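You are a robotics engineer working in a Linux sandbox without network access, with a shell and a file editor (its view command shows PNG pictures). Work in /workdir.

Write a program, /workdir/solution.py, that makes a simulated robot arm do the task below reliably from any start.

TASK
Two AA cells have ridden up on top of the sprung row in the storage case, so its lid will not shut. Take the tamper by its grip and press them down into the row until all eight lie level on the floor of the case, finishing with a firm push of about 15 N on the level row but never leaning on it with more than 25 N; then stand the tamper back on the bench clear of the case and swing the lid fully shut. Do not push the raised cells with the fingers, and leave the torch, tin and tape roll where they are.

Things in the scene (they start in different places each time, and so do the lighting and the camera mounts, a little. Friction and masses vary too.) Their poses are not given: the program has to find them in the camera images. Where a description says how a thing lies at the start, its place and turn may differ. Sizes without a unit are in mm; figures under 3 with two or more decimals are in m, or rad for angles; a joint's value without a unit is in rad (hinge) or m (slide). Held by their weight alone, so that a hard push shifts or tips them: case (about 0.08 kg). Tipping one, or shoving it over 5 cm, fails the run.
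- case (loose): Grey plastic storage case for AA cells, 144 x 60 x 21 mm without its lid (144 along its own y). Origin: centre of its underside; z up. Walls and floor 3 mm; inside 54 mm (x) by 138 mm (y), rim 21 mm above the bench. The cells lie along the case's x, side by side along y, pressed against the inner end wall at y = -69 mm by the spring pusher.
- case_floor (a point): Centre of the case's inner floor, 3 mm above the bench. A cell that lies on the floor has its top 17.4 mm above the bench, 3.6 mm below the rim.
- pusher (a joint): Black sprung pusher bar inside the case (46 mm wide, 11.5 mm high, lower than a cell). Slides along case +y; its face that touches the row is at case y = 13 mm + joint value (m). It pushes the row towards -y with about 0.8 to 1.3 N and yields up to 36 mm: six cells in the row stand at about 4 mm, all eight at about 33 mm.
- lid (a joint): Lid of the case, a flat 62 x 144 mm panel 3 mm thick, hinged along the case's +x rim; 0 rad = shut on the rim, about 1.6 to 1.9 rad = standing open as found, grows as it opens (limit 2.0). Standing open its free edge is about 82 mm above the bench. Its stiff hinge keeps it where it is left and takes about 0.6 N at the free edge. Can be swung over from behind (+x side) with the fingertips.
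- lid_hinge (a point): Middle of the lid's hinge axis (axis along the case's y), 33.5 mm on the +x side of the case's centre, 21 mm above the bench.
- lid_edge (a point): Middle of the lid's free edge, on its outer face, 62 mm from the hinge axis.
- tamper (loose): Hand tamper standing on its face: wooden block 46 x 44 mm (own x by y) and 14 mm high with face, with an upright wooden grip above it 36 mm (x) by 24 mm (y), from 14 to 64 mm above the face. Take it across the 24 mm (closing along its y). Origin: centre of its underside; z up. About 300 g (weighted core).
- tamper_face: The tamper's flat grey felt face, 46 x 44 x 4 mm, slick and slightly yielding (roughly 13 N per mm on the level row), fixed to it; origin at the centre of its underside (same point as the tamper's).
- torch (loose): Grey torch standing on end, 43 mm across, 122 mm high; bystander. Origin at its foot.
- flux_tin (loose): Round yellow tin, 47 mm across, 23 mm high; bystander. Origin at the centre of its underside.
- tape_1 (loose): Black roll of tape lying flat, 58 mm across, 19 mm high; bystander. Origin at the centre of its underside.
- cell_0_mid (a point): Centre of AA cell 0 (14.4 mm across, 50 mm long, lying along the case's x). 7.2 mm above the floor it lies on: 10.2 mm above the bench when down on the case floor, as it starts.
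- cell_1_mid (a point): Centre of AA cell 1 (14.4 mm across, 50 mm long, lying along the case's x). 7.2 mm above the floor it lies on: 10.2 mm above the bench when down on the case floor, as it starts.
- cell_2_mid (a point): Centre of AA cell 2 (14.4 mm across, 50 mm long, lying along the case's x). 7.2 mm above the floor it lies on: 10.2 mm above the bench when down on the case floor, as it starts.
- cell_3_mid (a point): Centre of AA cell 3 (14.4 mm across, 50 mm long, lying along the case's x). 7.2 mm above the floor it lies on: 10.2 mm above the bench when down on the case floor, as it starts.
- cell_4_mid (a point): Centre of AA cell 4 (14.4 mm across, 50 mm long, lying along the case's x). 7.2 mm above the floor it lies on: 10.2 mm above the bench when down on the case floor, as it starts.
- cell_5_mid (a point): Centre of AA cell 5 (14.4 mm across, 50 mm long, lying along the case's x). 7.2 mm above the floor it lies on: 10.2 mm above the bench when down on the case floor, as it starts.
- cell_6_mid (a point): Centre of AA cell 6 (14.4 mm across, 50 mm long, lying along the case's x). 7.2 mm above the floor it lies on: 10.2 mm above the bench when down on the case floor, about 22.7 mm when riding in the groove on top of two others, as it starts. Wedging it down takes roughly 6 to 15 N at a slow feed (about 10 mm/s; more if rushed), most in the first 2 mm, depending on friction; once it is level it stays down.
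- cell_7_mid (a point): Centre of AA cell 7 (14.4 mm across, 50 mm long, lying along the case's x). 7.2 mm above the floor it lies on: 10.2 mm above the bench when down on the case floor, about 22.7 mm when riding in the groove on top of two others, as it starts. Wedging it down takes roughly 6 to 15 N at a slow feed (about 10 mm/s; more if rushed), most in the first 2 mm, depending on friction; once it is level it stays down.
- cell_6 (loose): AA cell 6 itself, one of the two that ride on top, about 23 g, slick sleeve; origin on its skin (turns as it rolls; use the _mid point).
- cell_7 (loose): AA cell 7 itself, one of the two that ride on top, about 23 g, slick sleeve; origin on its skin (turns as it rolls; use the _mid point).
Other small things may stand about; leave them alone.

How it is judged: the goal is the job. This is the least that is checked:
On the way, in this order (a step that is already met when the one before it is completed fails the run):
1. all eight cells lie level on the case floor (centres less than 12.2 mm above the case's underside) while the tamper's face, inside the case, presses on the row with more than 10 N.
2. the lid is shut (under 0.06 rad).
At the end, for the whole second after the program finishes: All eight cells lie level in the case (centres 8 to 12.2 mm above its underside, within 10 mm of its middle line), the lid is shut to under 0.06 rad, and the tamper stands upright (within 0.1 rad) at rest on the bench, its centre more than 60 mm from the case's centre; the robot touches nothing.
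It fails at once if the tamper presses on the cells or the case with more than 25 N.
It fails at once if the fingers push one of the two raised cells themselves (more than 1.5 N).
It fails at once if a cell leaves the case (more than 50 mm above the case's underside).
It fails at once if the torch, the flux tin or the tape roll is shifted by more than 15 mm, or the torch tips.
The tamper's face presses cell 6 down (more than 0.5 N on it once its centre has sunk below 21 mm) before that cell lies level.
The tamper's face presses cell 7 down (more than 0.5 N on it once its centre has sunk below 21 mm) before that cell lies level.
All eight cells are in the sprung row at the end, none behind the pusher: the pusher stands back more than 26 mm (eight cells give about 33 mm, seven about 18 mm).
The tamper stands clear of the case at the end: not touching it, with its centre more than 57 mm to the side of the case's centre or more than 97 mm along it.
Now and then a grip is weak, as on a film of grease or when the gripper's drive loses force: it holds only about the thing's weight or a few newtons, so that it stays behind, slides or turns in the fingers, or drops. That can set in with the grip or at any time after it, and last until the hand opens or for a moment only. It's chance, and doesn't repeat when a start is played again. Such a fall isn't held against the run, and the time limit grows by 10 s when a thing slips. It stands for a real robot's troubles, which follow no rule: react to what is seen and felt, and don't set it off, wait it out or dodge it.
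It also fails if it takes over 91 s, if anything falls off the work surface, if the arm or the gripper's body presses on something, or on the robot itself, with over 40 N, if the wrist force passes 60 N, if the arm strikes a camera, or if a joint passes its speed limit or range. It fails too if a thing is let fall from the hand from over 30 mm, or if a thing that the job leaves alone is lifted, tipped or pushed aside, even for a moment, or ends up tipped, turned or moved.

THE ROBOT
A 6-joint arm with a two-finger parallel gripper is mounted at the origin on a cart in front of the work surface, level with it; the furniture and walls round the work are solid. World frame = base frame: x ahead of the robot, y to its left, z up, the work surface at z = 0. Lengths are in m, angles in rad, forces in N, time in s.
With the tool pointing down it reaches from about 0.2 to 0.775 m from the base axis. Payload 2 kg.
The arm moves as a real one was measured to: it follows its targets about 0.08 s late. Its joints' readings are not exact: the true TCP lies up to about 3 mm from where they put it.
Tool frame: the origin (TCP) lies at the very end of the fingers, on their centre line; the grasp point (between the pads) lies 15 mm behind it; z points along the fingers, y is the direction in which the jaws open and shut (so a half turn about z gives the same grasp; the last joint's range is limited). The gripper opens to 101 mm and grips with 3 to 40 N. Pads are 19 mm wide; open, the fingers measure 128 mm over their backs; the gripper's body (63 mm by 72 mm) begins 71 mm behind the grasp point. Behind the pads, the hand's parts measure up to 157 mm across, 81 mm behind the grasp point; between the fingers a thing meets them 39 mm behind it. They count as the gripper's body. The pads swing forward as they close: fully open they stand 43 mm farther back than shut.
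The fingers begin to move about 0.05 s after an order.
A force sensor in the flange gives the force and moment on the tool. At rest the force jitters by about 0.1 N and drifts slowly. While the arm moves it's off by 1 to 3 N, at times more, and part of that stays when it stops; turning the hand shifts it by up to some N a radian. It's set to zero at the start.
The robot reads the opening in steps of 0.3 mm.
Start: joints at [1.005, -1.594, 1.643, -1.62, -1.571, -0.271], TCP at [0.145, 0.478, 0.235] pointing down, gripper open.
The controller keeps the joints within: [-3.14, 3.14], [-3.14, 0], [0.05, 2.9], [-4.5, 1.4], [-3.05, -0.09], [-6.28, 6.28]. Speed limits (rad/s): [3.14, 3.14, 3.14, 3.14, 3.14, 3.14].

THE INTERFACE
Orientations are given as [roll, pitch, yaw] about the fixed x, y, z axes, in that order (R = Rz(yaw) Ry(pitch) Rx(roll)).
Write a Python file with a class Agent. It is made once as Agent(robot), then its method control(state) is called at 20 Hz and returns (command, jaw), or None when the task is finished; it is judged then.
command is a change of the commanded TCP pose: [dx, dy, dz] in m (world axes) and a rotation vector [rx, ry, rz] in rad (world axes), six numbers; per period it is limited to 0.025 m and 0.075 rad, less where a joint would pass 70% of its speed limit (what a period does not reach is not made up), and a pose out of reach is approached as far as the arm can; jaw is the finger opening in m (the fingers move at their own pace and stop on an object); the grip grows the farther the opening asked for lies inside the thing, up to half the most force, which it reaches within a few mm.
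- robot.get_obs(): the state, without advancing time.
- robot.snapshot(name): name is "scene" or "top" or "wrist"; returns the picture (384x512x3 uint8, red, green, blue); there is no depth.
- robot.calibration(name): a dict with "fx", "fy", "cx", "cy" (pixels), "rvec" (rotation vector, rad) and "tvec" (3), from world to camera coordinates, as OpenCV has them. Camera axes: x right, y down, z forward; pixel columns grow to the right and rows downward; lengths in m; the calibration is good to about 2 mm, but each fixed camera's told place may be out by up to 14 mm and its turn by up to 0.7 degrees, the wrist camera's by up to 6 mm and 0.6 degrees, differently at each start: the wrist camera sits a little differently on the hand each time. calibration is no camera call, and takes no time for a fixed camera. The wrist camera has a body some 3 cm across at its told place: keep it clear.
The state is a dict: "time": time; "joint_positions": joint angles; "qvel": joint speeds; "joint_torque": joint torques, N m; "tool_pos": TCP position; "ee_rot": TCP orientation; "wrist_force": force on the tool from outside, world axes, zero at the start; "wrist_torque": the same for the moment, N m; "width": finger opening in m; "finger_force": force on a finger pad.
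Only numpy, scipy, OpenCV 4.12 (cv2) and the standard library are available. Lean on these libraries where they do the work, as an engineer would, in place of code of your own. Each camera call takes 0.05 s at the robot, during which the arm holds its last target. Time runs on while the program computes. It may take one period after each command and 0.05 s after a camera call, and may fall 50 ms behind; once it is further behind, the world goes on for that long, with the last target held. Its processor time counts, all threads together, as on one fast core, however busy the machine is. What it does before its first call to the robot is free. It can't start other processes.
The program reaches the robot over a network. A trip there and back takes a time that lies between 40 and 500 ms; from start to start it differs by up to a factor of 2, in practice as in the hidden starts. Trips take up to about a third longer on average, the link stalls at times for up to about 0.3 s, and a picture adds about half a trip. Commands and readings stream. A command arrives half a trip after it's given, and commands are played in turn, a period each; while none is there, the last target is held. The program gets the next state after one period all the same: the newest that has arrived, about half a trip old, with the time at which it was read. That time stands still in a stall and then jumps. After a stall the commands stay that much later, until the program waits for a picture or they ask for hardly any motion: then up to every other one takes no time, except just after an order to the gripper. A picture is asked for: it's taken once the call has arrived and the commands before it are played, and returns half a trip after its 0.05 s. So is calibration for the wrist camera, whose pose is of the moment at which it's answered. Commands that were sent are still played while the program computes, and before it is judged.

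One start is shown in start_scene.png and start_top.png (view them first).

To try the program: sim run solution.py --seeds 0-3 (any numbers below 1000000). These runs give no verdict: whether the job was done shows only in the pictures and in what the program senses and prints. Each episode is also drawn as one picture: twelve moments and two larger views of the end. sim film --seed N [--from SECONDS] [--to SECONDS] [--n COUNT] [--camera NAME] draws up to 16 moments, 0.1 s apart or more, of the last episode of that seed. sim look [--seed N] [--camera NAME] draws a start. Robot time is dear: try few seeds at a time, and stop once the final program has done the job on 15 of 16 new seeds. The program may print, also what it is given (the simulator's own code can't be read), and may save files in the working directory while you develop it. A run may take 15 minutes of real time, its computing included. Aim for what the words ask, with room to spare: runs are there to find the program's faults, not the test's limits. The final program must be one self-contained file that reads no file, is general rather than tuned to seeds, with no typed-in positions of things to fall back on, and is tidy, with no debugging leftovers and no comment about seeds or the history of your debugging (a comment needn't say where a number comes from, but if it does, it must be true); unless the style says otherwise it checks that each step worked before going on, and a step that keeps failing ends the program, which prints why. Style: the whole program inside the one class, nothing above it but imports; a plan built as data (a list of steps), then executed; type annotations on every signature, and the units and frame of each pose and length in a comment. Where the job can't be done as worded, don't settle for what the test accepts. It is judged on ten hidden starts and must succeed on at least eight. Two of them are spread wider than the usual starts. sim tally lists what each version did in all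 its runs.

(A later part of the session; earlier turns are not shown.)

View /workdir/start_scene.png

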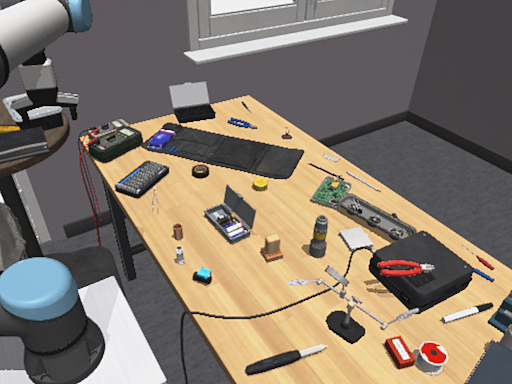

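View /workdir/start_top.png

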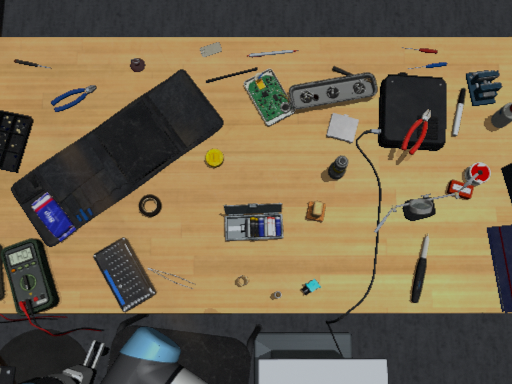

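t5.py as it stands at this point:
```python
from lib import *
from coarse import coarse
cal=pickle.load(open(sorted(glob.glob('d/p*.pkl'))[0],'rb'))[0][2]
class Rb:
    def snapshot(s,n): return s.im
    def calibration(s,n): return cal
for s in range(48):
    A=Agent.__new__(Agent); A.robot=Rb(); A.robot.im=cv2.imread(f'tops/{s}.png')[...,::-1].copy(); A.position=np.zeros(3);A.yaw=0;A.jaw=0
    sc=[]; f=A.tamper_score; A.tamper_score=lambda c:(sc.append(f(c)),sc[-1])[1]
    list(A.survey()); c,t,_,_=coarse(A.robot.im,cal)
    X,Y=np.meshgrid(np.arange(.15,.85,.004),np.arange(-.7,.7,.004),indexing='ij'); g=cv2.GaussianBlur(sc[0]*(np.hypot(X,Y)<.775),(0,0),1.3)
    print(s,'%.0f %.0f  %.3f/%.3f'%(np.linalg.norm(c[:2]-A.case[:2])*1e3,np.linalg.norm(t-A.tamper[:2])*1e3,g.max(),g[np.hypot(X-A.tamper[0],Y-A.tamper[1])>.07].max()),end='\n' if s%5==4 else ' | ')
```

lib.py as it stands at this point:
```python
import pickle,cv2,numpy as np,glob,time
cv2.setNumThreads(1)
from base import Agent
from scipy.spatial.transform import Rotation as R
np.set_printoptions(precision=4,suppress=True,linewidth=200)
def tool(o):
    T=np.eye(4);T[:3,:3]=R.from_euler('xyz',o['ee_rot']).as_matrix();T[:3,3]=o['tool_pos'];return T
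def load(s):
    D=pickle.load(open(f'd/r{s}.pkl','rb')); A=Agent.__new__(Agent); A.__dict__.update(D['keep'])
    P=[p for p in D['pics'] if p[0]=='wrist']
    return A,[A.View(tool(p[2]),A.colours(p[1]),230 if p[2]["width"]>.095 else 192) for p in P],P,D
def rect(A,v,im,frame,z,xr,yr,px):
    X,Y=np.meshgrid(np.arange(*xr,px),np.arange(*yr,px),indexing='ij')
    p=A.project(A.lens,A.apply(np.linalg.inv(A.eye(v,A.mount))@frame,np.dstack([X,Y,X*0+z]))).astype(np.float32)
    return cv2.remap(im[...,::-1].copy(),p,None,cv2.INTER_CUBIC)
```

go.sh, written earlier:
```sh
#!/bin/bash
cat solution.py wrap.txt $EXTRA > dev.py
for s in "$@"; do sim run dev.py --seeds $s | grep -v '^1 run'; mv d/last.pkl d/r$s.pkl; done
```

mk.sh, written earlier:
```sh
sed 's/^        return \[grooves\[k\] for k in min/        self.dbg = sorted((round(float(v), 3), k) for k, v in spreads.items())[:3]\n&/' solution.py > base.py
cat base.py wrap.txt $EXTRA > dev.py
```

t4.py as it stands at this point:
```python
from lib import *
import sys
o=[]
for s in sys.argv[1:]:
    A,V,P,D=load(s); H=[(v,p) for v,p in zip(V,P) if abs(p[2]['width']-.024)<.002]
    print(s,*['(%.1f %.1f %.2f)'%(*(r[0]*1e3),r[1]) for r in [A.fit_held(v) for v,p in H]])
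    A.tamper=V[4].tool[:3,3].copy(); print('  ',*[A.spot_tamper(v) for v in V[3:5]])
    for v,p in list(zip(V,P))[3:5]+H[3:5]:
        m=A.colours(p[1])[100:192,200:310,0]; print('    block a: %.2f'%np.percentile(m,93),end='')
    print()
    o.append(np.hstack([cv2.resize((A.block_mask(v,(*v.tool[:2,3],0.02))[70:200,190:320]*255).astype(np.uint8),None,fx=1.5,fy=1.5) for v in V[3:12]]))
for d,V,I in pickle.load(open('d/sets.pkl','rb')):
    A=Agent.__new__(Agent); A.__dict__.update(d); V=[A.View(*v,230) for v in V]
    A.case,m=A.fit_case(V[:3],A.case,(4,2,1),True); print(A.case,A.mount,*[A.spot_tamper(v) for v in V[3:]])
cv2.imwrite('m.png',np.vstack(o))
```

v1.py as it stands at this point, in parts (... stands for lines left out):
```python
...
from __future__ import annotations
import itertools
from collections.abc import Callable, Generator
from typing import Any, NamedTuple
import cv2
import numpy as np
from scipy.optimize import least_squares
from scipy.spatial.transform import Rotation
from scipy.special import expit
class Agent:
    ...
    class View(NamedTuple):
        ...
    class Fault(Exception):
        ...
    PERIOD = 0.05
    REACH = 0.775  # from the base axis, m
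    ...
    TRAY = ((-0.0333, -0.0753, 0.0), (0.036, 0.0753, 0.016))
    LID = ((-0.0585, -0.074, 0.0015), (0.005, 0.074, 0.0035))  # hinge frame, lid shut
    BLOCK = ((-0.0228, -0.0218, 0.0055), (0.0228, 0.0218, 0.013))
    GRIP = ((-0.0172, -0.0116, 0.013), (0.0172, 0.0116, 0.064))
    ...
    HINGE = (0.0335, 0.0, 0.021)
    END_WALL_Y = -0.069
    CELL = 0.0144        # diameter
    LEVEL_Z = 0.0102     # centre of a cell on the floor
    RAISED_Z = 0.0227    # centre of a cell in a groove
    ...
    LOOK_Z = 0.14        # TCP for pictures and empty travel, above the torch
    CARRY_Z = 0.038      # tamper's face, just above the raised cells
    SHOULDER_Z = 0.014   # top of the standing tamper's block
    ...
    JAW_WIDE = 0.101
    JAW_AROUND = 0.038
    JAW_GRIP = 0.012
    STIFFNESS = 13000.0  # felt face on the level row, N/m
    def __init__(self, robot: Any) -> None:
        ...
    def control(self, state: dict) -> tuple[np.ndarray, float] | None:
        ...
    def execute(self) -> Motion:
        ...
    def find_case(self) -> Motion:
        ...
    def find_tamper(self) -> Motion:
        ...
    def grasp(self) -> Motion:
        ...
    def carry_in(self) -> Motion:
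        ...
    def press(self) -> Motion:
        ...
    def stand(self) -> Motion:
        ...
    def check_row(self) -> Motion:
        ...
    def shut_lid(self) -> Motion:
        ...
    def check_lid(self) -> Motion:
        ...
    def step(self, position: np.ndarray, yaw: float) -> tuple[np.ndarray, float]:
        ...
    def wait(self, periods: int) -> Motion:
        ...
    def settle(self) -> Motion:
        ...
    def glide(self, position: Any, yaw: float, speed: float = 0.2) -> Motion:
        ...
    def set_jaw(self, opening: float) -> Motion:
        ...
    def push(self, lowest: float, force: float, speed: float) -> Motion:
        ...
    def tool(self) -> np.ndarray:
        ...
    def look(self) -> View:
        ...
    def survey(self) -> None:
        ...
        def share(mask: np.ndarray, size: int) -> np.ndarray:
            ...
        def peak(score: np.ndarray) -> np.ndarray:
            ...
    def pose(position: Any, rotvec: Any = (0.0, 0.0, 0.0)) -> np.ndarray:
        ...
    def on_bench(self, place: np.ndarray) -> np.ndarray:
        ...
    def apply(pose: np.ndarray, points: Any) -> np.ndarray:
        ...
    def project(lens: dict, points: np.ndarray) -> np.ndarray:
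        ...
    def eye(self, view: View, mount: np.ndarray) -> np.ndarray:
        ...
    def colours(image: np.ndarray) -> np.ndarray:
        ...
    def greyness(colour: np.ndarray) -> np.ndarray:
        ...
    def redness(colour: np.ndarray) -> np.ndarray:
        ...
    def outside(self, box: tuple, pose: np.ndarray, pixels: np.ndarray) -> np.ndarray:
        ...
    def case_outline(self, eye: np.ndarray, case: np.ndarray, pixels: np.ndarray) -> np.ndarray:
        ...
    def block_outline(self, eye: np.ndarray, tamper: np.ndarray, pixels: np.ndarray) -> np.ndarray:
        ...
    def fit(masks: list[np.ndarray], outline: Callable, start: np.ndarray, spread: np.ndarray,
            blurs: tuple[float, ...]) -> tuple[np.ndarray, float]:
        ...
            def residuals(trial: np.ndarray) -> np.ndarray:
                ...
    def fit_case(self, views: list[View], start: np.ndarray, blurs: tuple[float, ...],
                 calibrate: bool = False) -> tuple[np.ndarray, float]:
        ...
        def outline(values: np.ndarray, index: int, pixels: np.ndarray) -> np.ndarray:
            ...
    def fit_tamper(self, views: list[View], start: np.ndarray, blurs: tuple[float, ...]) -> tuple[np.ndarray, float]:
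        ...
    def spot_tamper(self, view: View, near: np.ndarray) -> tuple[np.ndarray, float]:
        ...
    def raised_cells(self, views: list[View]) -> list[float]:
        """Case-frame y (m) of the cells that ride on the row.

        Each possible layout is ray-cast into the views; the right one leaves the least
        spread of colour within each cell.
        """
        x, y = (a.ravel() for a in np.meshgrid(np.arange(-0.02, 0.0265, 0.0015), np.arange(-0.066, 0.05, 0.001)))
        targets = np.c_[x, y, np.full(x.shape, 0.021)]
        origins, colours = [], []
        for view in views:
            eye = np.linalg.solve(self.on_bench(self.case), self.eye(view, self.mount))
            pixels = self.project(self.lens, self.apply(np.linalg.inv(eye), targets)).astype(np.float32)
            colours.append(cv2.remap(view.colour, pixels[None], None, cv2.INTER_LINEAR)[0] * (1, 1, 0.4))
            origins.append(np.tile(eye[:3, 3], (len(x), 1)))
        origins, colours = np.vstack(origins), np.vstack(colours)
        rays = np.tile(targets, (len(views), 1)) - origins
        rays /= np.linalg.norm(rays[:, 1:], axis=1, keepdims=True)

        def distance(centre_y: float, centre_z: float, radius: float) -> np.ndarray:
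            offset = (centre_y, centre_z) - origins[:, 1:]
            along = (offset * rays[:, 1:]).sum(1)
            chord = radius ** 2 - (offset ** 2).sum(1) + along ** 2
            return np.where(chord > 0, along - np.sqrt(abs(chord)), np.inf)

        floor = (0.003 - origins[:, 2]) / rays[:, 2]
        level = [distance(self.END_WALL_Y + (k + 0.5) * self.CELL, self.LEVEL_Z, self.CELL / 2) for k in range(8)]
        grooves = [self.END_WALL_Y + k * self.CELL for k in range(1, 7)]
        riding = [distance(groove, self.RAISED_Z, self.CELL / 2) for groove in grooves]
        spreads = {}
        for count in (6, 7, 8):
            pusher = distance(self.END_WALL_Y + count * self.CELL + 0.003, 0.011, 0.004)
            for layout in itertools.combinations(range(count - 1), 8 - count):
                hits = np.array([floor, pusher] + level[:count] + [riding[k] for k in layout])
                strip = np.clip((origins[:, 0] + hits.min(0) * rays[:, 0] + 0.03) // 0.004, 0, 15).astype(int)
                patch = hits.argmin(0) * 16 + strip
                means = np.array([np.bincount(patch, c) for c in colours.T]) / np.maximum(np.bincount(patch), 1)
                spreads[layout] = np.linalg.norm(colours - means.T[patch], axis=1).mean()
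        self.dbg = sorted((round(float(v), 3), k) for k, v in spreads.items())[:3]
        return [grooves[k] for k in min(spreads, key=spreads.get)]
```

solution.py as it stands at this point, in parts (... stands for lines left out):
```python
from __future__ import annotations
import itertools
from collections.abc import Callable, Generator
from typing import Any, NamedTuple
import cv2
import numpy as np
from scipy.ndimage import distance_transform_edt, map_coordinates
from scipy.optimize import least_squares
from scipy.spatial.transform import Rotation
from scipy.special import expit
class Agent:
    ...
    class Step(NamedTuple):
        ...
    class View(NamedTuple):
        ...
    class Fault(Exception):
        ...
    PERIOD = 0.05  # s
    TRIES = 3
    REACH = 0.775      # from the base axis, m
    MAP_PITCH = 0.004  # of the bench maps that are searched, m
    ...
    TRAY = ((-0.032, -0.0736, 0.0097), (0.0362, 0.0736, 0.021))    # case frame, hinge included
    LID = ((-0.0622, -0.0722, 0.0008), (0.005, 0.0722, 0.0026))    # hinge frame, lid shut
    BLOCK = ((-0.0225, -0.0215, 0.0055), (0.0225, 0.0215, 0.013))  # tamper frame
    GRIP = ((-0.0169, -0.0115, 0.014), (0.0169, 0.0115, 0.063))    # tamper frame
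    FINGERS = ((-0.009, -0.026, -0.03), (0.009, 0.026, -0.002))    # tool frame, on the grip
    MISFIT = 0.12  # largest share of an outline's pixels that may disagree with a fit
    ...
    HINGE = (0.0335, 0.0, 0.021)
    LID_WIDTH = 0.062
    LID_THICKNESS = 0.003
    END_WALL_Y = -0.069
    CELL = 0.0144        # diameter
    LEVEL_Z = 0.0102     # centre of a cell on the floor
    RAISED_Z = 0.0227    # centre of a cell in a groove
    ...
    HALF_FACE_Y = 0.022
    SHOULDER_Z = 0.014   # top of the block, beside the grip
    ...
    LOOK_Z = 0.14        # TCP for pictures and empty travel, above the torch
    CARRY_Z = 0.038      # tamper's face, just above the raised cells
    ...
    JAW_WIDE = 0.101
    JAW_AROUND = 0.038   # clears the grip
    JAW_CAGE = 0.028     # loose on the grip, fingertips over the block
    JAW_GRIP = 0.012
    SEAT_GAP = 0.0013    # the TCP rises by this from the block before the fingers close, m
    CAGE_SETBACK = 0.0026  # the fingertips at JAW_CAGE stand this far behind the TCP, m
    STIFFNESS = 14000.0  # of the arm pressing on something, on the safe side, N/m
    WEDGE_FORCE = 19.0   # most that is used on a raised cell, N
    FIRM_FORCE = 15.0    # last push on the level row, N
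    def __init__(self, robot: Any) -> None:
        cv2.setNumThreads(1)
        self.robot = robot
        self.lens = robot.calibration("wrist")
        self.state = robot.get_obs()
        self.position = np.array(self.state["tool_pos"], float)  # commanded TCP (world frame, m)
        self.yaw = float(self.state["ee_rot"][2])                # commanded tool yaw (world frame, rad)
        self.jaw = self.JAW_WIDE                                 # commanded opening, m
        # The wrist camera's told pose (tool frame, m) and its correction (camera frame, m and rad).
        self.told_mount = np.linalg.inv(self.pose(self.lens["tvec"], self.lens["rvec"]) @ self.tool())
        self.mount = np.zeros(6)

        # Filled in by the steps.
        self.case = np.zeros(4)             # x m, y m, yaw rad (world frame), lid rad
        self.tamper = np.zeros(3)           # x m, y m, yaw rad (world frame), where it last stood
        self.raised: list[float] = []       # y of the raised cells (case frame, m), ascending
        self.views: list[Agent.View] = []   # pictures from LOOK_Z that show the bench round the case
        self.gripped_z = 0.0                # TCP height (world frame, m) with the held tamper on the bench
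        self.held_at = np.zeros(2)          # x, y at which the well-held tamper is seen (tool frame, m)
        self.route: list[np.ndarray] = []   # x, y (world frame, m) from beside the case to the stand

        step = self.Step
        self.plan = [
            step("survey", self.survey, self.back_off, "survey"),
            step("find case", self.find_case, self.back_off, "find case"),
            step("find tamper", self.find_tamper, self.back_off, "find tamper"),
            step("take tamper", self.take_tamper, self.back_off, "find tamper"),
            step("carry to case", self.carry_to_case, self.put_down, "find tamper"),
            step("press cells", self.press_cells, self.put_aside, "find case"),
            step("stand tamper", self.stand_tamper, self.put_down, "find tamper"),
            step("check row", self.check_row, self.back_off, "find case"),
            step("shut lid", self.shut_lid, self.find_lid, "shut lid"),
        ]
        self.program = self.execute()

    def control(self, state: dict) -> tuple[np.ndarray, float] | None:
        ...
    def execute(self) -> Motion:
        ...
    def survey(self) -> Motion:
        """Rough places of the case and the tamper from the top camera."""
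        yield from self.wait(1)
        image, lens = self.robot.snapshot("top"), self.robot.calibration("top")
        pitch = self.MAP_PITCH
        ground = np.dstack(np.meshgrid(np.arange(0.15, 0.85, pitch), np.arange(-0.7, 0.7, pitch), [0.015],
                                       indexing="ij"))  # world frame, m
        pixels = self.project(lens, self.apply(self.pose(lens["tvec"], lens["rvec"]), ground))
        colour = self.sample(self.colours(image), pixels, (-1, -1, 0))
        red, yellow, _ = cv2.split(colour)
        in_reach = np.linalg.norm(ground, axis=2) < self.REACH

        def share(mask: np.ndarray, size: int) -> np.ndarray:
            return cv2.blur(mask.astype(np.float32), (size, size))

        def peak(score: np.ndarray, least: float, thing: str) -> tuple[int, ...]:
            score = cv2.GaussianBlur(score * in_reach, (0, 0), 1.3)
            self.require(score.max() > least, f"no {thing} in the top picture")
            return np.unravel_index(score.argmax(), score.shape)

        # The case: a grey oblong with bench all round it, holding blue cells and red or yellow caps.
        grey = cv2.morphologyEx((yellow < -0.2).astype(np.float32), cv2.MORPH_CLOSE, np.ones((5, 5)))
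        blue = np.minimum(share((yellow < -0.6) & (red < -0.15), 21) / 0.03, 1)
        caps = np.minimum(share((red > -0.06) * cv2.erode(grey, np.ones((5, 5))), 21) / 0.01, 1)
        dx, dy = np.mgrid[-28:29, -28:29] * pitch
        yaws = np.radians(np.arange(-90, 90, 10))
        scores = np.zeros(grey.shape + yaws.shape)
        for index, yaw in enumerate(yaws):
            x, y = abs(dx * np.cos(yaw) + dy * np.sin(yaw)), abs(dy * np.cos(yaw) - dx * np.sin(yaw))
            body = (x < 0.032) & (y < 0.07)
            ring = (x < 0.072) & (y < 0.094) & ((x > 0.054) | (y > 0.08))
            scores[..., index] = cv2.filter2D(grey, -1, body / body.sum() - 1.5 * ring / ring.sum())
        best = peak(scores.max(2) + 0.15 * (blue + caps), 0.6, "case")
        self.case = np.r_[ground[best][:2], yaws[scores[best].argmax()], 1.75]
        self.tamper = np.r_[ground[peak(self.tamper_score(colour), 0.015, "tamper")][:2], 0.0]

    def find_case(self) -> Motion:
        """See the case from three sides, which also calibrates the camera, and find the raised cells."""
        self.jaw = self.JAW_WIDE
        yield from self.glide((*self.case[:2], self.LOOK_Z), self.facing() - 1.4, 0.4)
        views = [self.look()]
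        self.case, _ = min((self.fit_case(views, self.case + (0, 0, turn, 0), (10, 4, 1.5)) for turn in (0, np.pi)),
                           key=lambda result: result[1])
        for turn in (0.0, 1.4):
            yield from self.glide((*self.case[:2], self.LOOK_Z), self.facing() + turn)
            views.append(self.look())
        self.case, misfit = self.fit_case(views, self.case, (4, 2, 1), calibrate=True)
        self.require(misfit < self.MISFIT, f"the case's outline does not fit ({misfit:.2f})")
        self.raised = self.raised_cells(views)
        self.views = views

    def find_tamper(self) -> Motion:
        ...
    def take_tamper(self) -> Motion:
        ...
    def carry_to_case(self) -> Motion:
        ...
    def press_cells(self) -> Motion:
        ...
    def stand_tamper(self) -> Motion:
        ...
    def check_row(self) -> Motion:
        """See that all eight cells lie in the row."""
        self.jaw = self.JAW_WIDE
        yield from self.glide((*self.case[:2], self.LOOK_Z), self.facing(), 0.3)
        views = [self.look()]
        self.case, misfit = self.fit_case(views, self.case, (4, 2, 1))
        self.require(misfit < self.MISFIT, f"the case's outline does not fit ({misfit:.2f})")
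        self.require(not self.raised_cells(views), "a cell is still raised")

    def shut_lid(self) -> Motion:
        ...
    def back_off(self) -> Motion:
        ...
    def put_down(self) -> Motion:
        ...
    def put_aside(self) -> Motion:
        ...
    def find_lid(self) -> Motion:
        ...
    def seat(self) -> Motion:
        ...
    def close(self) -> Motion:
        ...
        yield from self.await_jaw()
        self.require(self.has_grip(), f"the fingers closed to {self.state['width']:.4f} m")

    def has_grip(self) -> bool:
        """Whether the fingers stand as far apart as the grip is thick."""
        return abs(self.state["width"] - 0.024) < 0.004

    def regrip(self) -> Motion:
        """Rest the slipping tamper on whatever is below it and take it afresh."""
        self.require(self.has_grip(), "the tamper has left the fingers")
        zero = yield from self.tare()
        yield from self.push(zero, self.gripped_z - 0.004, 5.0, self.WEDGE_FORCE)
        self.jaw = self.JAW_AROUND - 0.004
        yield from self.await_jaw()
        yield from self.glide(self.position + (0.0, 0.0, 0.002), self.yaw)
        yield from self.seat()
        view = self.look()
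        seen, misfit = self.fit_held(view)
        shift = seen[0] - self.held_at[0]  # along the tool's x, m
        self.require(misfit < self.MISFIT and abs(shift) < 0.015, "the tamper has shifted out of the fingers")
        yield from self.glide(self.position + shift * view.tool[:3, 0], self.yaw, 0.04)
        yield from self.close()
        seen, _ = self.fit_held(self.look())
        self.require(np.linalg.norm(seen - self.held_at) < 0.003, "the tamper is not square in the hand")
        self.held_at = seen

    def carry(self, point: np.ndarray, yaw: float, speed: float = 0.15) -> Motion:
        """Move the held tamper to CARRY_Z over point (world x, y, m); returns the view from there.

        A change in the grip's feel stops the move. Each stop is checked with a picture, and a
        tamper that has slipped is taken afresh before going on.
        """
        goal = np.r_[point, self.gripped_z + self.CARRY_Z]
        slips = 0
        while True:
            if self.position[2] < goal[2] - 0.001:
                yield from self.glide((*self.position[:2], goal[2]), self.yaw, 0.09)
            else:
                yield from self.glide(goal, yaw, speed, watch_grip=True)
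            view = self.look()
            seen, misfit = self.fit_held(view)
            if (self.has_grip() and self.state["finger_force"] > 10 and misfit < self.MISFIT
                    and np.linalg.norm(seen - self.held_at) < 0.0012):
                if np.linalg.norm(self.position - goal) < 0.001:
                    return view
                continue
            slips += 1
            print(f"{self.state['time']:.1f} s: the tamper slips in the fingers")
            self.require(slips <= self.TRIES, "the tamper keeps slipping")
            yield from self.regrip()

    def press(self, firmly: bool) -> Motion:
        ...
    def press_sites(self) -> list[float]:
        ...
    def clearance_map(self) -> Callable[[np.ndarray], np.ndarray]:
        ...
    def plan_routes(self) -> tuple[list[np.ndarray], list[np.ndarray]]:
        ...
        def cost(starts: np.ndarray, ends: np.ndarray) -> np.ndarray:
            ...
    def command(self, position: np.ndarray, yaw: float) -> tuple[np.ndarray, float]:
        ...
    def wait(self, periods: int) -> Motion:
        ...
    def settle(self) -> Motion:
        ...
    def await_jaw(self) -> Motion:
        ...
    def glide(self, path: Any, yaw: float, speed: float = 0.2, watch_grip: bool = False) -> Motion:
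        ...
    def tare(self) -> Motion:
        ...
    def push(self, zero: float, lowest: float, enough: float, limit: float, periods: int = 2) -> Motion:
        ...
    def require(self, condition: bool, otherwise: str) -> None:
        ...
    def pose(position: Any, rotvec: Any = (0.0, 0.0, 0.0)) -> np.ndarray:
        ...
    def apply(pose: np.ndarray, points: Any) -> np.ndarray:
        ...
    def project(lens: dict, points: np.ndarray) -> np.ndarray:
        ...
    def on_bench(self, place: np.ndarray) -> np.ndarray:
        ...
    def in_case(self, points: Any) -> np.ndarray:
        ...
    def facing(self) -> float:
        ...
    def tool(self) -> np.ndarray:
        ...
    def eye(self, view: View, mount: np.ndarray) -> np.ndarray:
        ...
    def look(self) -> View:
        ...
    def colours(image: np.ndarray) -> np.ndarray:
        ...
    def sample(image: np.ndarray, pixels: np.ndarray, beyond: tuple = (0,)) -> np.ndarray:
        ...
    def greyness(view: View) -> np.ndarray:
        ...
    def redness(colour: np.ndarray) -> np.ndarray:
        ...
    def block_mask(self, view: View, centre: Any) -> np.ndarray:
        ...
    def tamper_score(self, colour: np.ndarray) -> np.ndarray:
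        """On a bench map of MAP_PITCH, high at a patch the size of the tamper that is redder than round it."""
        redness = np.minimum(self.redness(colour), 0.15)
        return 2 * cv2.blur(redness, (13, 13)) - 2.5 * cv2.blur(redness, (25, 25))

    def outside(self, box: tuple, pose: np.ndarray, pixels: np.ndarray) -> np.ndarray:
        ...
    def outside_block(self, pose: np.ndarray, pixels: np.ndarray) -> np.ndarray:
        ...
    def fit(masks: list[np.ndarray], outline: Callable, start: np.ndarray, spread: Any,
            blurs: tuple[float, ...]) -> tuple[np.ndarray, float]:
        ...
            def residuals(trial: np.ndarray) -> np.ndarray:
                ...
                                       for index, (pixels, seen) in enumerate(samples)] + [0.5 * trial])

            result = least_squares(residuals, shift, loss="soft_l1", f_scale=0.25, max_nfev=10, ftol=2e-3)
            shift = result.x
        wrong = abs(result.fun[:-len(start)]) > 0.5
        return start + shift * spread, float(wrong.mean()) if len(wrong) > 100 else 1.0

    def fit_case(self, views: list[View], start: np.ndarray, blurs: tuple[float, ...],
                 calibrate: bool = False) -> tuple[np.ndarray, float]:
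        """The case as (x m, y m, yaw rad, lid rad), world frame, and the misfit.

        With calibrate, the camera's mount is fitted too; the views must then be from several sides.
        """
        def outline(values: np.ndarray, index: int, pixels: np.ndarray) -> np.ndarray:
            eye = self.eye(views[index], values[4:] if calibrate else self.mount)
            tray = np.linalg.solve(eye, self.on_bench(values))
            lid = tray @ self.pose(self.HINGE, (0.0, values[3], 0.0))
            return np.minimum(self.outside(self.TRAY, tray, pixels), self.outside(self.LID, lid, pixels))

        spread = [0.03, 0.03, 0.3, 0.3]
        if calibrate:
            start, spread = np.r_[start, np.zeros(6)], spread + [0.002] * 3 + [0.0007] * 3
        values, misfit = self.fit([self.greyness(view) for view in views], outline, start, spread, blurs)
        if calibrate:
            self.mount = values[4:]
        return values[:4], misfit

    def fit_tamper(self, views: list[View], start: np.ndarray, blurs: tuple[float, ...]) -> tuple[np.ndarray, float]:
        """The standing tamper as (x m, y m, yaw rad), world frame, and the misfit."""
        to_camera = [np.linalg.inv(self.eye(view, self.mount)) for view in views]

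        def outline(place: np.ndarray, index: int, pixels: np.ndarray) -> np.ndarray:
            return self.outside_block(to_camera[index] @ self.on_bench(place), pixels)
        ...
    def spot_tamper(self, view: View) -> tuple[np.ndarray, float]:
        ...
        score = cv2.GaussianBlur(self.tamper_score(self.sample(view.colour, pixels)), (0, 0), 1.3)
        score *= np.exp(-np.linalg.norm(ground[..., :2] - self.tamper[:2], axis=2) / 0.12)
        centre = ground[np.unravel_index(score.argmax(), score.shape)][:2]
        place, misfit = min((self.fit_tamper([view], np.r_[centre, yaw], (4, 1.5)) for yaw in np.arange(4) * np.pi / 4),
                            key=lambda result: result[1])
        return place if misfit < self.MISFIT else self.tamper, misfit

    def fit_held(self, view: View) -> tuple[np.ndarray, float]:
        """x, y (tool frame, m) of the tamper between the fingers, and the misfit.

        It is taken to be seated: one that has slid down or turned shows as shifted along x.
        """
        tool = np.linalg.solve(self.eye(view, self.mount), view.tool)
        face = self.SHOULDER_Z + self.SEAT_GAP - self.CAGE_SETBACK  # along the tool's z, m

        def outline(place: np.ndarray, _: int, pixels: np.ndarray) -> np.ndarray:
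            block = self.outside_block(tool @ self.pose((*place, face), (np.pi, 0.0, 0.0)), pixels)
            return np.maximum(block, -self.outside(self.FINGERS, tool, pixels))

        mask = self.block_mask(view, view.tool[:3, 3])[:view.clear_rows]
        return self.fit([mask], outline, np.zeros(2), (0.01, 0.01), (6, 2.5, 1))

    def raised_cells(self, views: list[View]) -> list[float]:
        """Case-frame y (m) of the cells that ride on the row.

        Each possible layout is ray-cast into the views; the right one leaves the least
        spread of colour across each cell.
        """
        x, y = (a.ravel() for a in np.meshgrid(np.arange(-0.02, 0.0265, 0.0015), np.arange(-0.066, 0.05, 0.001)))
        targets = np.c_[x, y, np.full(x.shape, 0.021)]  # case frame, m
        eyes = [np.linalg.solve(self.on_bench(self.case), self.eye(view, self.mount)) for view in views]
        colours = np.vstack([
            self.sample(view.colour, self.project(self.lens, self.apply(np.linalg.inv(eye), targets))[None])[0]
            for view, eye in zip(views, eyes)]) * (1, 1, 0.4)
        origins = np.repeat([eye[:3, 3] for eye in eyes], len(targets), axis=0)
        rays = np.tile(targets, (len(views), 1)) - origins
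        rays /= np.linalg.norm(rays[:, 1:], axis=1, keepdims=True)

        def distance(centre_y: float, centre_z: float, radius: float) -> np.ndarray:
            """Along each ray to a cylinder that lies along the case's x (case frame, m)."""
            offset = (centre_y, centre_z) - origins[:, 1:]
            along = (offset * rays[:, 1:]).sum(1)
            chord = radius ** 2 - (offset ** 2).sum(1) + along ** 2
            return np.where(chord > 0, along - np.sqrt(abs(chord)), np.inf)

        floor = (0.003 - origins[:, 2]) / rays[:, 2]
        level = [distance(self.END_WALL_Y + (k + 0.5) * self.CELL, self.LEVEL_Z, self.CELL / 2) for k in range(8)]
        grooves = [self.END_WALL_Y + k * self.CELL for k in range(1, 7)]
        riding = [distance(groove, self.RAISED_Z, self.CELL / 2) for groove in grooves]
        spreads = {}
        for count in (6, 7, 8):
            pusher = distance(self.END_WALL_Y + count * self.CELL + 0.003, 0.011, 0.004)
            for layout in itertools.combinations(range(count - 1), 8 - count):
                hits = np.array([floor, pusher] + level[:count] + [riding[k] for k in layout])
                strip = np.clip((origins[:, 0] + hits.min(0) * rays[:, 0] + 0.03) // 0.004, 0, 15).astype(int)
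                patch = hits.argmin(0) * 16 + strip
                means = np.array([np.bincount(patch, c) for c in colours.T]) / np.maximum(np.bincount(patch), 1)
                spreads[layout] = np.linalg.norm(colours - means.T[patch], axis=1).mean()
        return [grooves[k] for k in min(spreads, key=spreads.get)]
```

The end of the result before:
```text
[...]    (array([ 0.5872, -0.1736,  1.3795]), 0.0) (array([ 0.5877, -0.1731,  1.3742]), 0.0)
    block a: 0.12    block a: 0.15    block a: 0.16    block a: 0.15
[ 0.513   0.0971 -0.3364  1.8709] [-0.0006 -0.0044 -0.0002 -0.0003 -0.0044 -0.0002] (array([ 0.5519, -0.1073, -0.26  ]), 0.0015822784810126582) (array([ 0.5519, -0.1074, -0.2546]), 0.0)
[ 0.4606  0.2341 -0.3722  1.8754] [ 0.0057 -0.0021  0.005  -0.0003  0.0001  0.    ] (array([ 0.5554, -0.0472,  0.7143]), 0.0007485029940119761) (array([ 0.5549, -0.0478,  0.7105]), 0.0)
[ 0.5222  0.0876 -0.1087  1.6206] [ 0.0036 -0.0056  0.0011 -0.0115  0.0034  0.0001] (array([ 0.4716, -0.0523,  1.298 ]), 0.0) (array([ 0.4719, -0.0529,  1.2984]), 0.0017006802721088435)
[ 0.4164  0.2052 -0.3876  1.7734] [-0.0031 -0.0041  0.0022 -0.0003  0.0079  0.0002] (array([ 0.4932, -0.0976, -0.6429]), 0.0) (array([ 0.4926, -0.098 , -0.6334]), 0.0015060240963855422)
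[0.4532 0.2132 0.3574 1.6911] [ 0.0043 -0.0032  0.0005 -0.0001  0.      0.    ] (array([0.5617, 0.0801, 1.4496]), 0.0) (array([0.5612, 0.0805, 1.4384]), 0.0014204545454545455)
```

```bash
cd /workdir; python3 - <<'E'
s=open('solution.py').read()
s=s.replace("        redness = np.minimum(self.redness(colour), 0.15)\n","        redness = np.clip(np.minimum(self.redness(colour), colour[..., 1] + 0.04) - 0.03, 0, 0.1)\n").replace('0.015, "tamper"','0.005, "tamper"')
open('solution.py','w').write(s)
E
. ./mk.sh; python3 t5.py | tr '|' '\n' | awk '$2>15||$3>15'; python3 t4.py 14 | head -3
cat > inj.txt <<'E'

Mid=Agent
class Agent(Mid):
    # loosens the jaws, PER periods into the NTH carry, until the program opens the hand
    n=0; since=None; loose=False
    def carry(s,*a):
        s.n+=1
        if s.n==NTH: s.since=0
        return (yield from super().carry(*a))
    def control(s,st):
        out=super().control(st)
        if out is None: return out
        if s.since is not None:
            s.since+=1
            if s.since==PER: s.loose=True; s.say('LOOSE at',s.position)
        if out[1]>0.025: s.loose=False
        return (out[0],0.0243) if s.loose else out
E
t(){ sed "s/NTH/$1/g; s/PER/$2/g" inj.txt > inj_.txt; EXTRA=inj_.txt ./go.sh $3; }; t 2 14 24; t 3 14 20
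```

```text
14 (1.7 0.3 0.01) (1.7 0.3 0.01) (1.7 0.4 0.01) (1.7 0.4 0.01) (1.8 0.3 0.01) (1.8 0.5 0.01) (1.9 0.3 0.01) (1.9 0.4 0.01) (1.9 0.3 0.01) (1.8 0.5 0.01) (1.9 0.3 0.01) (1.9 0.3 0.02) (1.2 0.5 0.02) (1.1 0.5 0.01) (1.2 0.5 0.02) (1.1 0.5 0.01) (1.1 0.6 0.01) (1.2 0.5 0.02) (1.2 0.5 0.02)
   (array([ 0.4884,  0.003 , -0.5237]), 0.0) (array([ 0.4881,  0.0034, -0.526 ]), 0.0)
    block a: 0.08    block a: 0.09    block a: 0.10    block a: 0.10
seed 24: ran (70.11 s, 0.77 s of it while the program computed)
  peaks (forces smoothed over 0.04 s; joint_speed as a share of its limit): {'wrist_N': 13.1, 'joint_speed': 0.44}
  printed:
       7.2 case [0.5771 0.2896 0.002  1.6951] 0.027 d [ 6.  -4.3 -0.8] [ 4.8868  2.9229  1.6123 -6.5677  0.5137  0.0222]
       7.2 raised [(0.116, (1, 4)), (0.137, (0, 4)), (0.144, (1, 3))]
       12.6 tamper [0.5338 0.0211 1.8724] 0.004
       16.1 push True 1.8s z-grip 12.4 peak 4.8 end 4.8
       16.9 routes [[-44.0, -268.0], [-30.0, -106.0], [-64.0, -20.0], [-95.0, -15.0]]
       18.8 LOOSE at [0.539  0.084  0.0517]
    19.6 s: the tamper slips in the fingers
       30.2 push True 10.5s z-grip -0.7 peak 7.5 end 7.5
       32.0 push True 0.7s z-grip -1.2 peak 4.2 end 4.2
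       38.3 case [0.5765 0.2902 0.0027 1.6951] 0.023 d [-0.5  0.6  0.7] 
       40.0 push True 1.1s z-grip 30.1 peak 3.3 end 3.3
       42.5 push False 2.5s z-grip 19.6 peak 6.2 end 0.2
       43.2 push True 0.7s z-grip 17.8 peak 7.5 end 7.5
       45.4 case [0.5765 0.2902 0.0016 1.6951] 0.028 d [-0.6  0.6 -0.4] 
       47.1 push True 1.2s z-grip 29.9 peak 4.4 end 4.4
       50.2 push False 3.0s z-grip 19.4 peak 8.4 end 1.2
       53.1 push True 3.0s z-grip 17.4 peak 14.9 end 14.9
       58.4 push True 1.2s z-grip 0.2 peak 5.2 end 5.2
       61.4 case [0.5772 0.2898 0.0016 1.6984] 0.052 d [ 0.2  0.2 -0.3] 
       61.4 raised [(0.106, ()), (0.125, (4,)), (0.129, (2,))]
       67.9 push True 1.8s z-grip 11.7 peak 5.0 end 5.0
    Done: the row is level, the tamper stands aside and the lid is shut.
       held 16.9:(0.8 0.5 0.03) 18.1:(0.8 0.5 0.03) 19.6:(9.4 1.0 0.28) 32.6:(-2.2 0.6 0.03) 33.5:(0.7 0.6 0.03) 34.6:(0.7 0.6 0.03) 35.9:(0.8 0.7 0.03) 38.3:(0.8 0.7 0.03) 44.1:(0.8 0.8 0.03) 45.4:(0.8 0.8 0.03) 54.1:(0.8 0.9 0.03) 55.3:(0.8 0.7 0.03) 56.1:(0.8 0.6 0.03)
seed 24 drawn, picture: /workdir/pics/film_10_24.png
seed 20: ran (72.97 s, 0.68 s of it while the program computed)
  peaks (forces smoothed over 0.04 s; joint_speed as a share of its limit): {'wrist_N': 15.36, 'joint_speed': 0.44}
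  printed:
       7.5 case [0.5832 0.2396 0.0146 1.6705] 0.013 d [0.8 0.3 2.3] [-0.3982 -1.8953  4.7271 -0.3219  1.741   0.1284]
       7.5 raised [(0.106, (1, 4)), (0.112, (1,)), (0.125, (4,))]
       12.1 tamper [ 0.4932 -0.0803  3.2266] 0.003
       15.9 push True 2.0s z-grip 12.2 peak 5.7 end 5.7
       16.8 routes [[-95.0, -319.0], [-125.0, -240.0], [-64.0, -60.0], [-64.0, -20.0], [-95.0, -15.0]]
       20.1 LOOSE at [0.4789 0.051  0.0515]
    20.9 s: the tamper slips in the fingers
       32.7 push True 11.6s z-grip -0.8 peak 8.8 end 8.8
       34.7 push True 0.9s z-grip -1.4 peak 5.2 end 5.2
       41.1 case [0.5823 0.2398 0.0154 1.6705] 0.018 d [-0.9  0.2  0.9] 
       42.9 push True 1.2s z-grip 30.2 peak 3.3 end 3.3
       45.4 push False 2.5s z-grip 19.7 peak 6.1 end 0.7
       46.1 push True 0.7s z-grip 17.9 peak 7.8 end 7.8
       48.3 case [0.5823 0.2397 0.0151 1.6705] 0.019 d [-1.   0.1  0.6] 
       50.0 push True 1.1s z-grip 30.1 peak 3.7 end 3.7
       53.0 push False 3.0s z-grip 19.6 peak 8.7 end 0.9
       55.7 push True 2.7s z-grip 17.5 peak 15.2 end 15.2
       61.3 push True 1.4s z-grip 0.3 peak 6.8 end 6.8
       64.4 case [0.5835 0.2395 0.0157 1.6621] 0.023 d [ 0.2 -0.1  1.2] 
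       64.4 raised [(0.11, ()), (0.12, (2,)), (0.12, (5,))]
       70.7 push True 1.8s z-grip 11.9 peak 5.0 end 5.0
    Done: the row is level, the tamper stands aside and the lid is shut.
       held 16.8:(0.3 0.1 0.02) 18.1:(0.3 0.1 0.02) 19.5:(0.2 0.1 0.02) 20.9:(12.5 0.4 0.28) 35.5:(0.4 -0.8 0.02) 36.2:(0.4 0.1 0.02) 37.4:(0.4 0.1 0.02) 39.1:(0.3 0.1 0.02) 41.1:(0.3 0.1 0.02) 47.0:(0.3 0.2 0.02) 48.3:(0.3 0.1 0.02) 56.7:(0.3 0.1 0.02) 58.0:(0.4 0.1 0.02) 58.9:(0.4 0.1 0.02)
seed 20 drawn, picture: /workdir/pics/film_11_20.png
```

```bash
cd /workdir; cat > t7.py <<'E'
from lib import *
import base,inspect,textwrap,itertools,sys
src=textwrap.dedent(inspect.getsource(Agent.raised_cells)).replace('views: list[View]','views')
cases=[]
for d,V,I in pickle.load(open('d/sets.pkl','rb')):
    A=Agent.__new__(Agent); A.__dict__.update(d); V=[A.View(v[0],A.colours(i),230) for v,i in zip(V,I)]
    A.case,m=A.fit_case(V[:3],A.case,(4,2,1),True); cases.append((A,V[:3],(1,4),A.case.copy()))
for f in glob.glob('d/r*.pkl'):
    A,V,P,D=load(f[3:-4]); W=[v for v in V if v.clear_rows==230]
    c,m=A.fit_case(V[:3],A.case,(4,2,1),True); cases.append((A,V[:3],(1,4),c))
    w=W[-2] if f=='d/r1.pkl' else W[-1]; cases.append((A,[w],(),A.fit_case([w],c,(4,2,1))[0]))
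def ev(rep):
    s=src.replace('return [grooves[k] for k in min(spreads, key=spreads.get)]','return spreads')
    for a,b in rep: assert a in s,a; s=s.replace(a,b)
    ns=dict(np=np,itertools=itertools); exec(s,ns); r={(1,4):[],():[]}
    for A,V,t,c in cases:
        A.case=c; sp=ns['raised_cells'](A,V); r[t].append(min(v for k,v in sp.items() if k!=t)/sp[t])
    print([b for a,b in rep]); print('   ',np.sort(r[(1,4)]).round(2)[:8],np.sort(r[()]).round(2))
ev([])
for w in ('0.1','0.2','0.8'): ev([('(1, 1, 0.4)',f'(1, 1, {w})')])
ev([('np.arange(-0.02, 0.0265','np.arange(0.0, 0.0265')])
ev([('np.arange(-0.02, 0.0265','np.arange(-0.02, 0.020')])
ev([('-0.066, 0.05,','-0.066, 0.046,')]);ev([('-0.066, 0.05,','-0.066, 0.056,')])
n='np.linalg.norm(colours - means.T[patch], axis=1).mean()'
ev([(n,'(np.linalg.norm(colours - means.T[patch], axis=1)**2).mean()**.5')])
ev([(n,'(np.linalg.norm(colours - means.T[patch], axis=1)**2).mean()**.5'),('(1, 1, 0.4)','(1, 1, 0.2)')])
ev([('hits.argmin(0) * 16 + strip','hits.argmin(0) * 16 + strip+160*(np.arange(len(strip))//len(targets))')])
ev([('hits.argmin(0) * 16 + strip','hits.argmin(0) * 16 + strip+160*(np.arange(len(strip))//len(targets))'),(n,'(np.linalg.norm(colours - means.T[patch], axis=1)**2).mean()**.5')])
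ev([('0.003, 0.011, 0.004','0.002, 0.0125, 0.0025')])
ev([('// 0.004, 0, 15','// 0.002, 0, 31'),('* 16 +','* 32 +')])
E
python3 t7.py
```

```text
[]
    [1.05 1.05 1.05 1.11 1.12 1.16 1.18 1.27] [1.09 1.17 1.18 1.19 1.19 1.23]
['(1, 1, 0.1)']
    [1.07 1.07 1.11 1.17 1.18 1.2  1.22 1.25] [1.05 1.08 1.12 1.13 1.22 1.33]
['(1, 1, 0.2)']
    [1.06 1.06 1.08 1.14 1.16 1.18 1.2  1.26] [1.07 1.13 1.16 1.17 1.2  1.27]
['(1, 1, 0.8)']
    [1.02 1.03 1.03 1.06 1.09 1.13 1.16 1.26] [1.1  1.12 1.12 1.2  1.24 1.28]
['np.arange(0.0, 0.0265']
    [1.09 1.09 1.09 1.14 1.16 1.2  1.21 1.26] [1.07 1.13 1.13 1.15 1.17 1.17]
['np.arange(-0.02, 0.020']
    [1.01 1.02 1.02 1.05 1.09 1.13 1.15 1.27] [1.09 1.2  1.21 1.21 1.21 1.26]
['-0.066, 0.046,']
    [1.05 1.05 1.07 1.11 1.12 1.16 1.18 1.28] [1.01 1.02 1.03 1.05 1.06 1.06]
['-0.066, 0.056,']
    [1.03 1.04 1.04 1.1  1.11 1.16 1.17 1.25] [1.12 1.17 1.2  1.26 1.27 1.3 ]
['(np.linalg.norm(colours - means.T[patch], axis=1)**2).mean()**.5']
    [1.06 1.06 1.11 1.14 1.14 1.16 1.18 1.27] [1.08 1.14 1.15 1.15 1.22 1.22]
['(np.linalg.norm(colours - means.T[patch], axis=1)**2).mean()**.5', '(1, 1, 0.2)']
    [1.09 1.09 1.13 1.17 1.18 1.19 1.21 1.26] [1.05 1.06 1.11 1.14 1.19 1.31]
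['hits.argmin(0) * 16 + strip+160*(np.arange(len(strip))//len(targets))']
    [1.02 1.02 1.03 1.07 1.09 1.1  1.13 1.18] [1.09 1.17 1.18 1.19 1.19 1.23]
['hits.argmin(0) * 16 + strip+160*(np.arange(len(strip))//len(targets))', '(np.linalg.norm(colours - means.T[patch], axis=1)**2).mean()**.5']
    [1.04 1.04 1.09 1.1  1.1  1.11 1.14 1.2 ] [1.08 1.14 1.15 1.15 1.22 1.22]
['0.002, 0.0125, 0.0025']
    [1.05 1.05 1.05 1.1  1.11 1.15 1.17 1.26] [1.13 1.19 1.2  1.2  1.21 1.25]
['// 0.002, 0, 31', '* 32 +']
    [1.06 1.06 1.06 1.13 1.15 1.21 1.22 1.31] [1.11 1.23 1.24 1.25 1.26 1.28]
```

```bash
cd /workdir; sed -i '/^ev(\[\])/,$d' t7.py; cat >> t7.py <<'E'
n='np.linalg.norm(colours - means.T[patch], axis=1).mean()'
for w in ('0.15','0.25'):
  for x0 in ('-0.02','-0.005'):
    for sq in (0,1):
      ev([('(1, 1, 0.4)',f'(1, 1, {w})'),('-0.02, 0.0265, 0.0015',f'{x0}, 0.028, 0.001'),('-0.066, 0.05,','-0.066, 0.055,'),('0.003, 0.011, 0.004','0.002, 0.0125, 0.0025'),('// 0.004, 0, 15','// 0.002, 0, 31'),('* 16 +','* 32 +')]+[(n,'(np.linalg.norm(colours - means.T[patch], axis=1)**2).mean()**.5')]*sq)
E
python3 t7.py | cut -c1-150
```

```text
['(1, 1, 0.15)', '-0.02, 0.028, 0.001', '-0.066, 0.055,', '0.002, 0.0125, 0.0025', '// 0.002, 0, 31', '* 32 +']
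    [1.09 1.09 1.1  1.17 1.21 1.27 1.27 1.33] [1.16 1.17 1.27 1.3  1.52 1.71]
['(1, 1, 0.15)', '-0.02, 0.028, 0.001', '-0.066, 0.055,', '0.002, 0.0125, 0.0025', '// 0.002, 0, 31', '* 32 +', '(np.linalg.norm(colours - means.T[pat
    [1.15 1.15 1.16 1.22 1.28 1.3  1.33 1.34] [1.08 1.11 1.24 1.27 1.54 1.87]
['(1, 1, 0.15)', '-0.005, 0.028, 0.001', '-0.066, 0.055,', '0.002, 0.0125, 0.0025', '// 0.002, 0, 31', '* 32 +']
    [1.13 1.13 1.17 1.22 1.28 1.32 1.35 1.37] [1.14 1.19 1.28 1.29 1.42 1.54]
['(1, 1, 0.15)', '-0.005, 0.028, 0.001', '-0.066, 0.055,', '0.002, 0.0125, 0.0025', '// 0.002, 0, 31', '* 32 +', '(np.linalg.norm(colours - means.T[pa
    [1.19 1.19 1.23 1.28 1.35 1.35 1.39 1.39] [1.07 1.15 1.27 1.28 1.44 1.64]
['(1, 1, 0.25)', '-0.02, 0.028, 0.001', '-0.066, 0.055,', '0.002, 0.0125, 0.0025', '// 0.002, 0, 31', '* 32 +']
    [1.07 1.07 1.07 1.15 1.17 1.23 1.24 1.32] [1.19 1.22 1.28 1.35 1.46 1.57]
['(1, 1, 0.25)', '-0.02, 0.028, 0.001', '-0.066, 0.055,', '0.002, 0.0125, 0.0025', '// 0.002, 0, 31', '* 32 +', '(np.linalg.norm(colours - means.T[pat
    [1.12 1.12 1.14 1.19 1.23 1.27 1.29 1.33] [1.14 1.15 1.25 1.32 1.49 1.73]
['(1, 1, 0.25)', '-0.005, 0.028, 0.001', '-0.066, 0.055,', '0.002, 0.0125, 0.0025', '// 0.002, 0, 31', '* 32 +']
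    [1.11 1.11 1.13 1.19 1.23 1.27 1.31 1.36] [1.19 1.2  1.28 1.31 1.38 1.45]
['(1, 1, 0.25)', '-0.005, 0.028, 0.001', '-0.066, 0.055,', '0.002, 0.0125, 0.0025', '// 0.002, 0, 31', '* 32 +', '(np.linalg.norm(colours - means.T[pa
    [1.16 1.16 1.21 1.24 1.3  1.33 1.36 1.36] [1.13 1.16 1.27 1.29 1.41 1.56]
```

```bash
cd /workdir; python3 - <<'E'
s=open('solution.py').read()
for a,b in [('(1, 1, 0.4)','(1, 1, 0.25)'),('-0.02, 0.0265, 0.0015','-0.005, 0.028, 0.001'),('-0.066, 0.05,','-0.066, 0.055,'),('0.003, 0.011, 0.004','0.002, 0.0125, 0.0025'),('// 0.004, 0, 15','// 0.002, 0, 31'),('* 16 +','* 32 +'),('np.linalg.norm(colours - means.T[patch], axis=1).mean()','np.std(colours - means.T[patch])')]:
    assert a in s,a; s=s.replace(a,b)
a=s.index('    def fit_held'); b=s.index('    def raised_cells')
s=s[:a]+'''    def fit_held(self, view: View, sliding: bool = False) -> tuple[np.ndarray, float]:
        """Offset (tool frame, m) of the tamper from its seat between the fingers, and the misfit.

        Its z is fitted only with sliding. Otherwise any slip shows, more sharply, as a shift along x.
        """
        tool = np.linalg.solve(self.eye(view, self.mount), view.tool)
        seat = np.array([0.0, 0.0, self.SHOULDER_Z + self.SEAT_GAP - self.CAGE_SETBACK])  # of the face

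        def outline(offset: np.ndarray, _: int, pixels: np.ndarray) -> np.ndarray:
            block = self.outside_block(tool @ self.pose(seat + offset, (np.pi, 0.0, 0.0)), pixels)
            return np.maximum(block, -self.outside(self.FINGERS, tool, pixels))

        mask = self.block_mask(view, view.tool[:3, 3])[:view.clear_rows]
        start, spread = ((0.0, 0.0, 0.02), (0.01, 0.01, 0.03)) if sliding else ((0.0, 0.0, 0.0), (0.01, 0.01, 0.0))
        return self.fit([mask], outline, np.array(start), spread, (6, 2.5, 1))

'''+s[b:]
s=s.replace("self.held_at = np.zeros(2)          # x, y at which the well-held tamper is seen","self.held_at = np.zeros(3)          # offset at which the well-held tamper is seen")
a=s.index('    def regrip'); b=s.index('        view = self.look()\n        seen, misfit = self.fit_held(view)\n        shift')
s=s[:a]+'''    def regrip(self, view: View) -> Motion:
        """Rest the tamper, which the view shows slipping, on whatever is below it and take it afresh."""
        self.require(self.has_grip(), "the tamper has left the fingers")
        offset, misfit = self.fit_held(view, sliding=True)
        slide = np.clip(offset[2], 0.0, self.CARRY_Z) if misfit < self.MISFIT else 0.0
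        zero = yield from self.tare()
        yield from self.push(zero, self.gripped_z + slide - 0.005, 5.0, self.WEDGE_FORCE)
        self.jaw = self.JAW_AROUND - 0.004
        yield from self.await_jaw()
        x, y, _ = self.apply(np.linalg.inv(self.on_bench(self.case)), self.position)
        on_bench = abs(x) > 0.06 or abs(y) > 0.102
        height = self.gripped_z + 0.004 if on_bench else self.position[2] + 0.001
        yield from self.glide((*self.position[:2], height), self.yaw, 0.08)
        yield from self.seat()
'''+s[b:]
s=s.replace("yield from self.regrip()","yield from self.regrip(view)")
open('solution.py','w').write(s)
w=open('wrap.txt').read().replace("def fit_held(s,v):","def fit_held(s,v,sliding=False):").replace("fit_held(v);","fit_held(v,sliding);").replace("%.1f %.1f %.2f","%.1f %.1f %.0f %.2f")
open('wrap.txt','w').write(w)
E
sed -i 's/round(float(v), 3), k/round(float(v), 4), k/' mk.sh; . ./mk.sh; python3 - <<'E'
from lib import *
for s in (24,20,14):
    A,V,P,D=load(s); H=[(v,p) for v,p in zip(V,P) if abs(p[2]['width']-.024)<.002]
    print(s,*['(%.1f %.1f %.1f %.2f)'%(*(r[0]*1e3),r[1]) for r in [A.fit_held(v,True) for v,p in H[:8]]])
    print(s,*['(%.1f %.1f %.1f %.2f)'%(*(r[0]*1e3),r[1]) for r in [A.fit_held(v) for v,p in H[:8]]])
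E
```

```text
24 (0.4 0.5 1.0 0.03) (0.3 0.4 1.5 0.03) (-1.8 0.4 38.9 0.01) (0.4 0.5 0.9 0.03) (0.1 0.5 2.0 0.03) (-0.0 0.6 2.5 0.03) (-0.3 0.5 3.3 0.03) (0.3 0.8 1.4 0.03)
24 (0.8 0.5 0.0 0.03) (0.8 0.5 0.0 0.03) (9.4 1.0 0.0 0.28) (0.7 0.6 0.0 0.03) (0.7 0.6 0.0 0.03) (0.8 0.7 0.0 0.03) (0.8 0.7 0.0 0.03) (0.8 0.8 0.0 0.03)
20 (-0.0 0.1 0.7 0.02) (-0.1 0.1 0.9 0.02) (-0.1 0.1 0.7 0.02) (1.4 -0.1 37.5 0.01) (0.1 0.1 0.6 0.02) (0.1 0.1 0.6 0.02) (0.1 0.1 0.5 0.02) (-0.4 0.1 2.1 0.02)
20 (0.3 0.1 0.0 0.02) (0.3 0.1 0.0 0.02) (0.2 0.1 0.0 0.02) (12.5 0.4 0.0 0.28) (0.4 0.1 0.0 0.02) (0.4 0.1 0.0 0.02) (0.3 0.1 0.0 0.02) (0.3 0.1 0.0 0.02)
14 (1.4 0.3 0.7 0.01) (1.4 0.3 0.7 0.01) (1.3 0.4 0.9 0.01) (0.5 0.3 2.8 0.01) (0.5 0.3 3.2 0.01) (0.9 0.4 2.3 0.01) (0.7 0.3 3.0 0.01) (1.2 0.4 2.0 0.01)
14 (1.7 0.3 0.0 0.01) (1.7 0.3 0.0 0.01) (1.7 0.4 0.0 0.01) (1.7 0.4 0.0 0.01) (1.8 0.3 0.0 0.01) (1.8 0.5 0.0 0.01) (1.9 0.3 0.0 0.01) (1.9 0.4 0.0 0.01)
```

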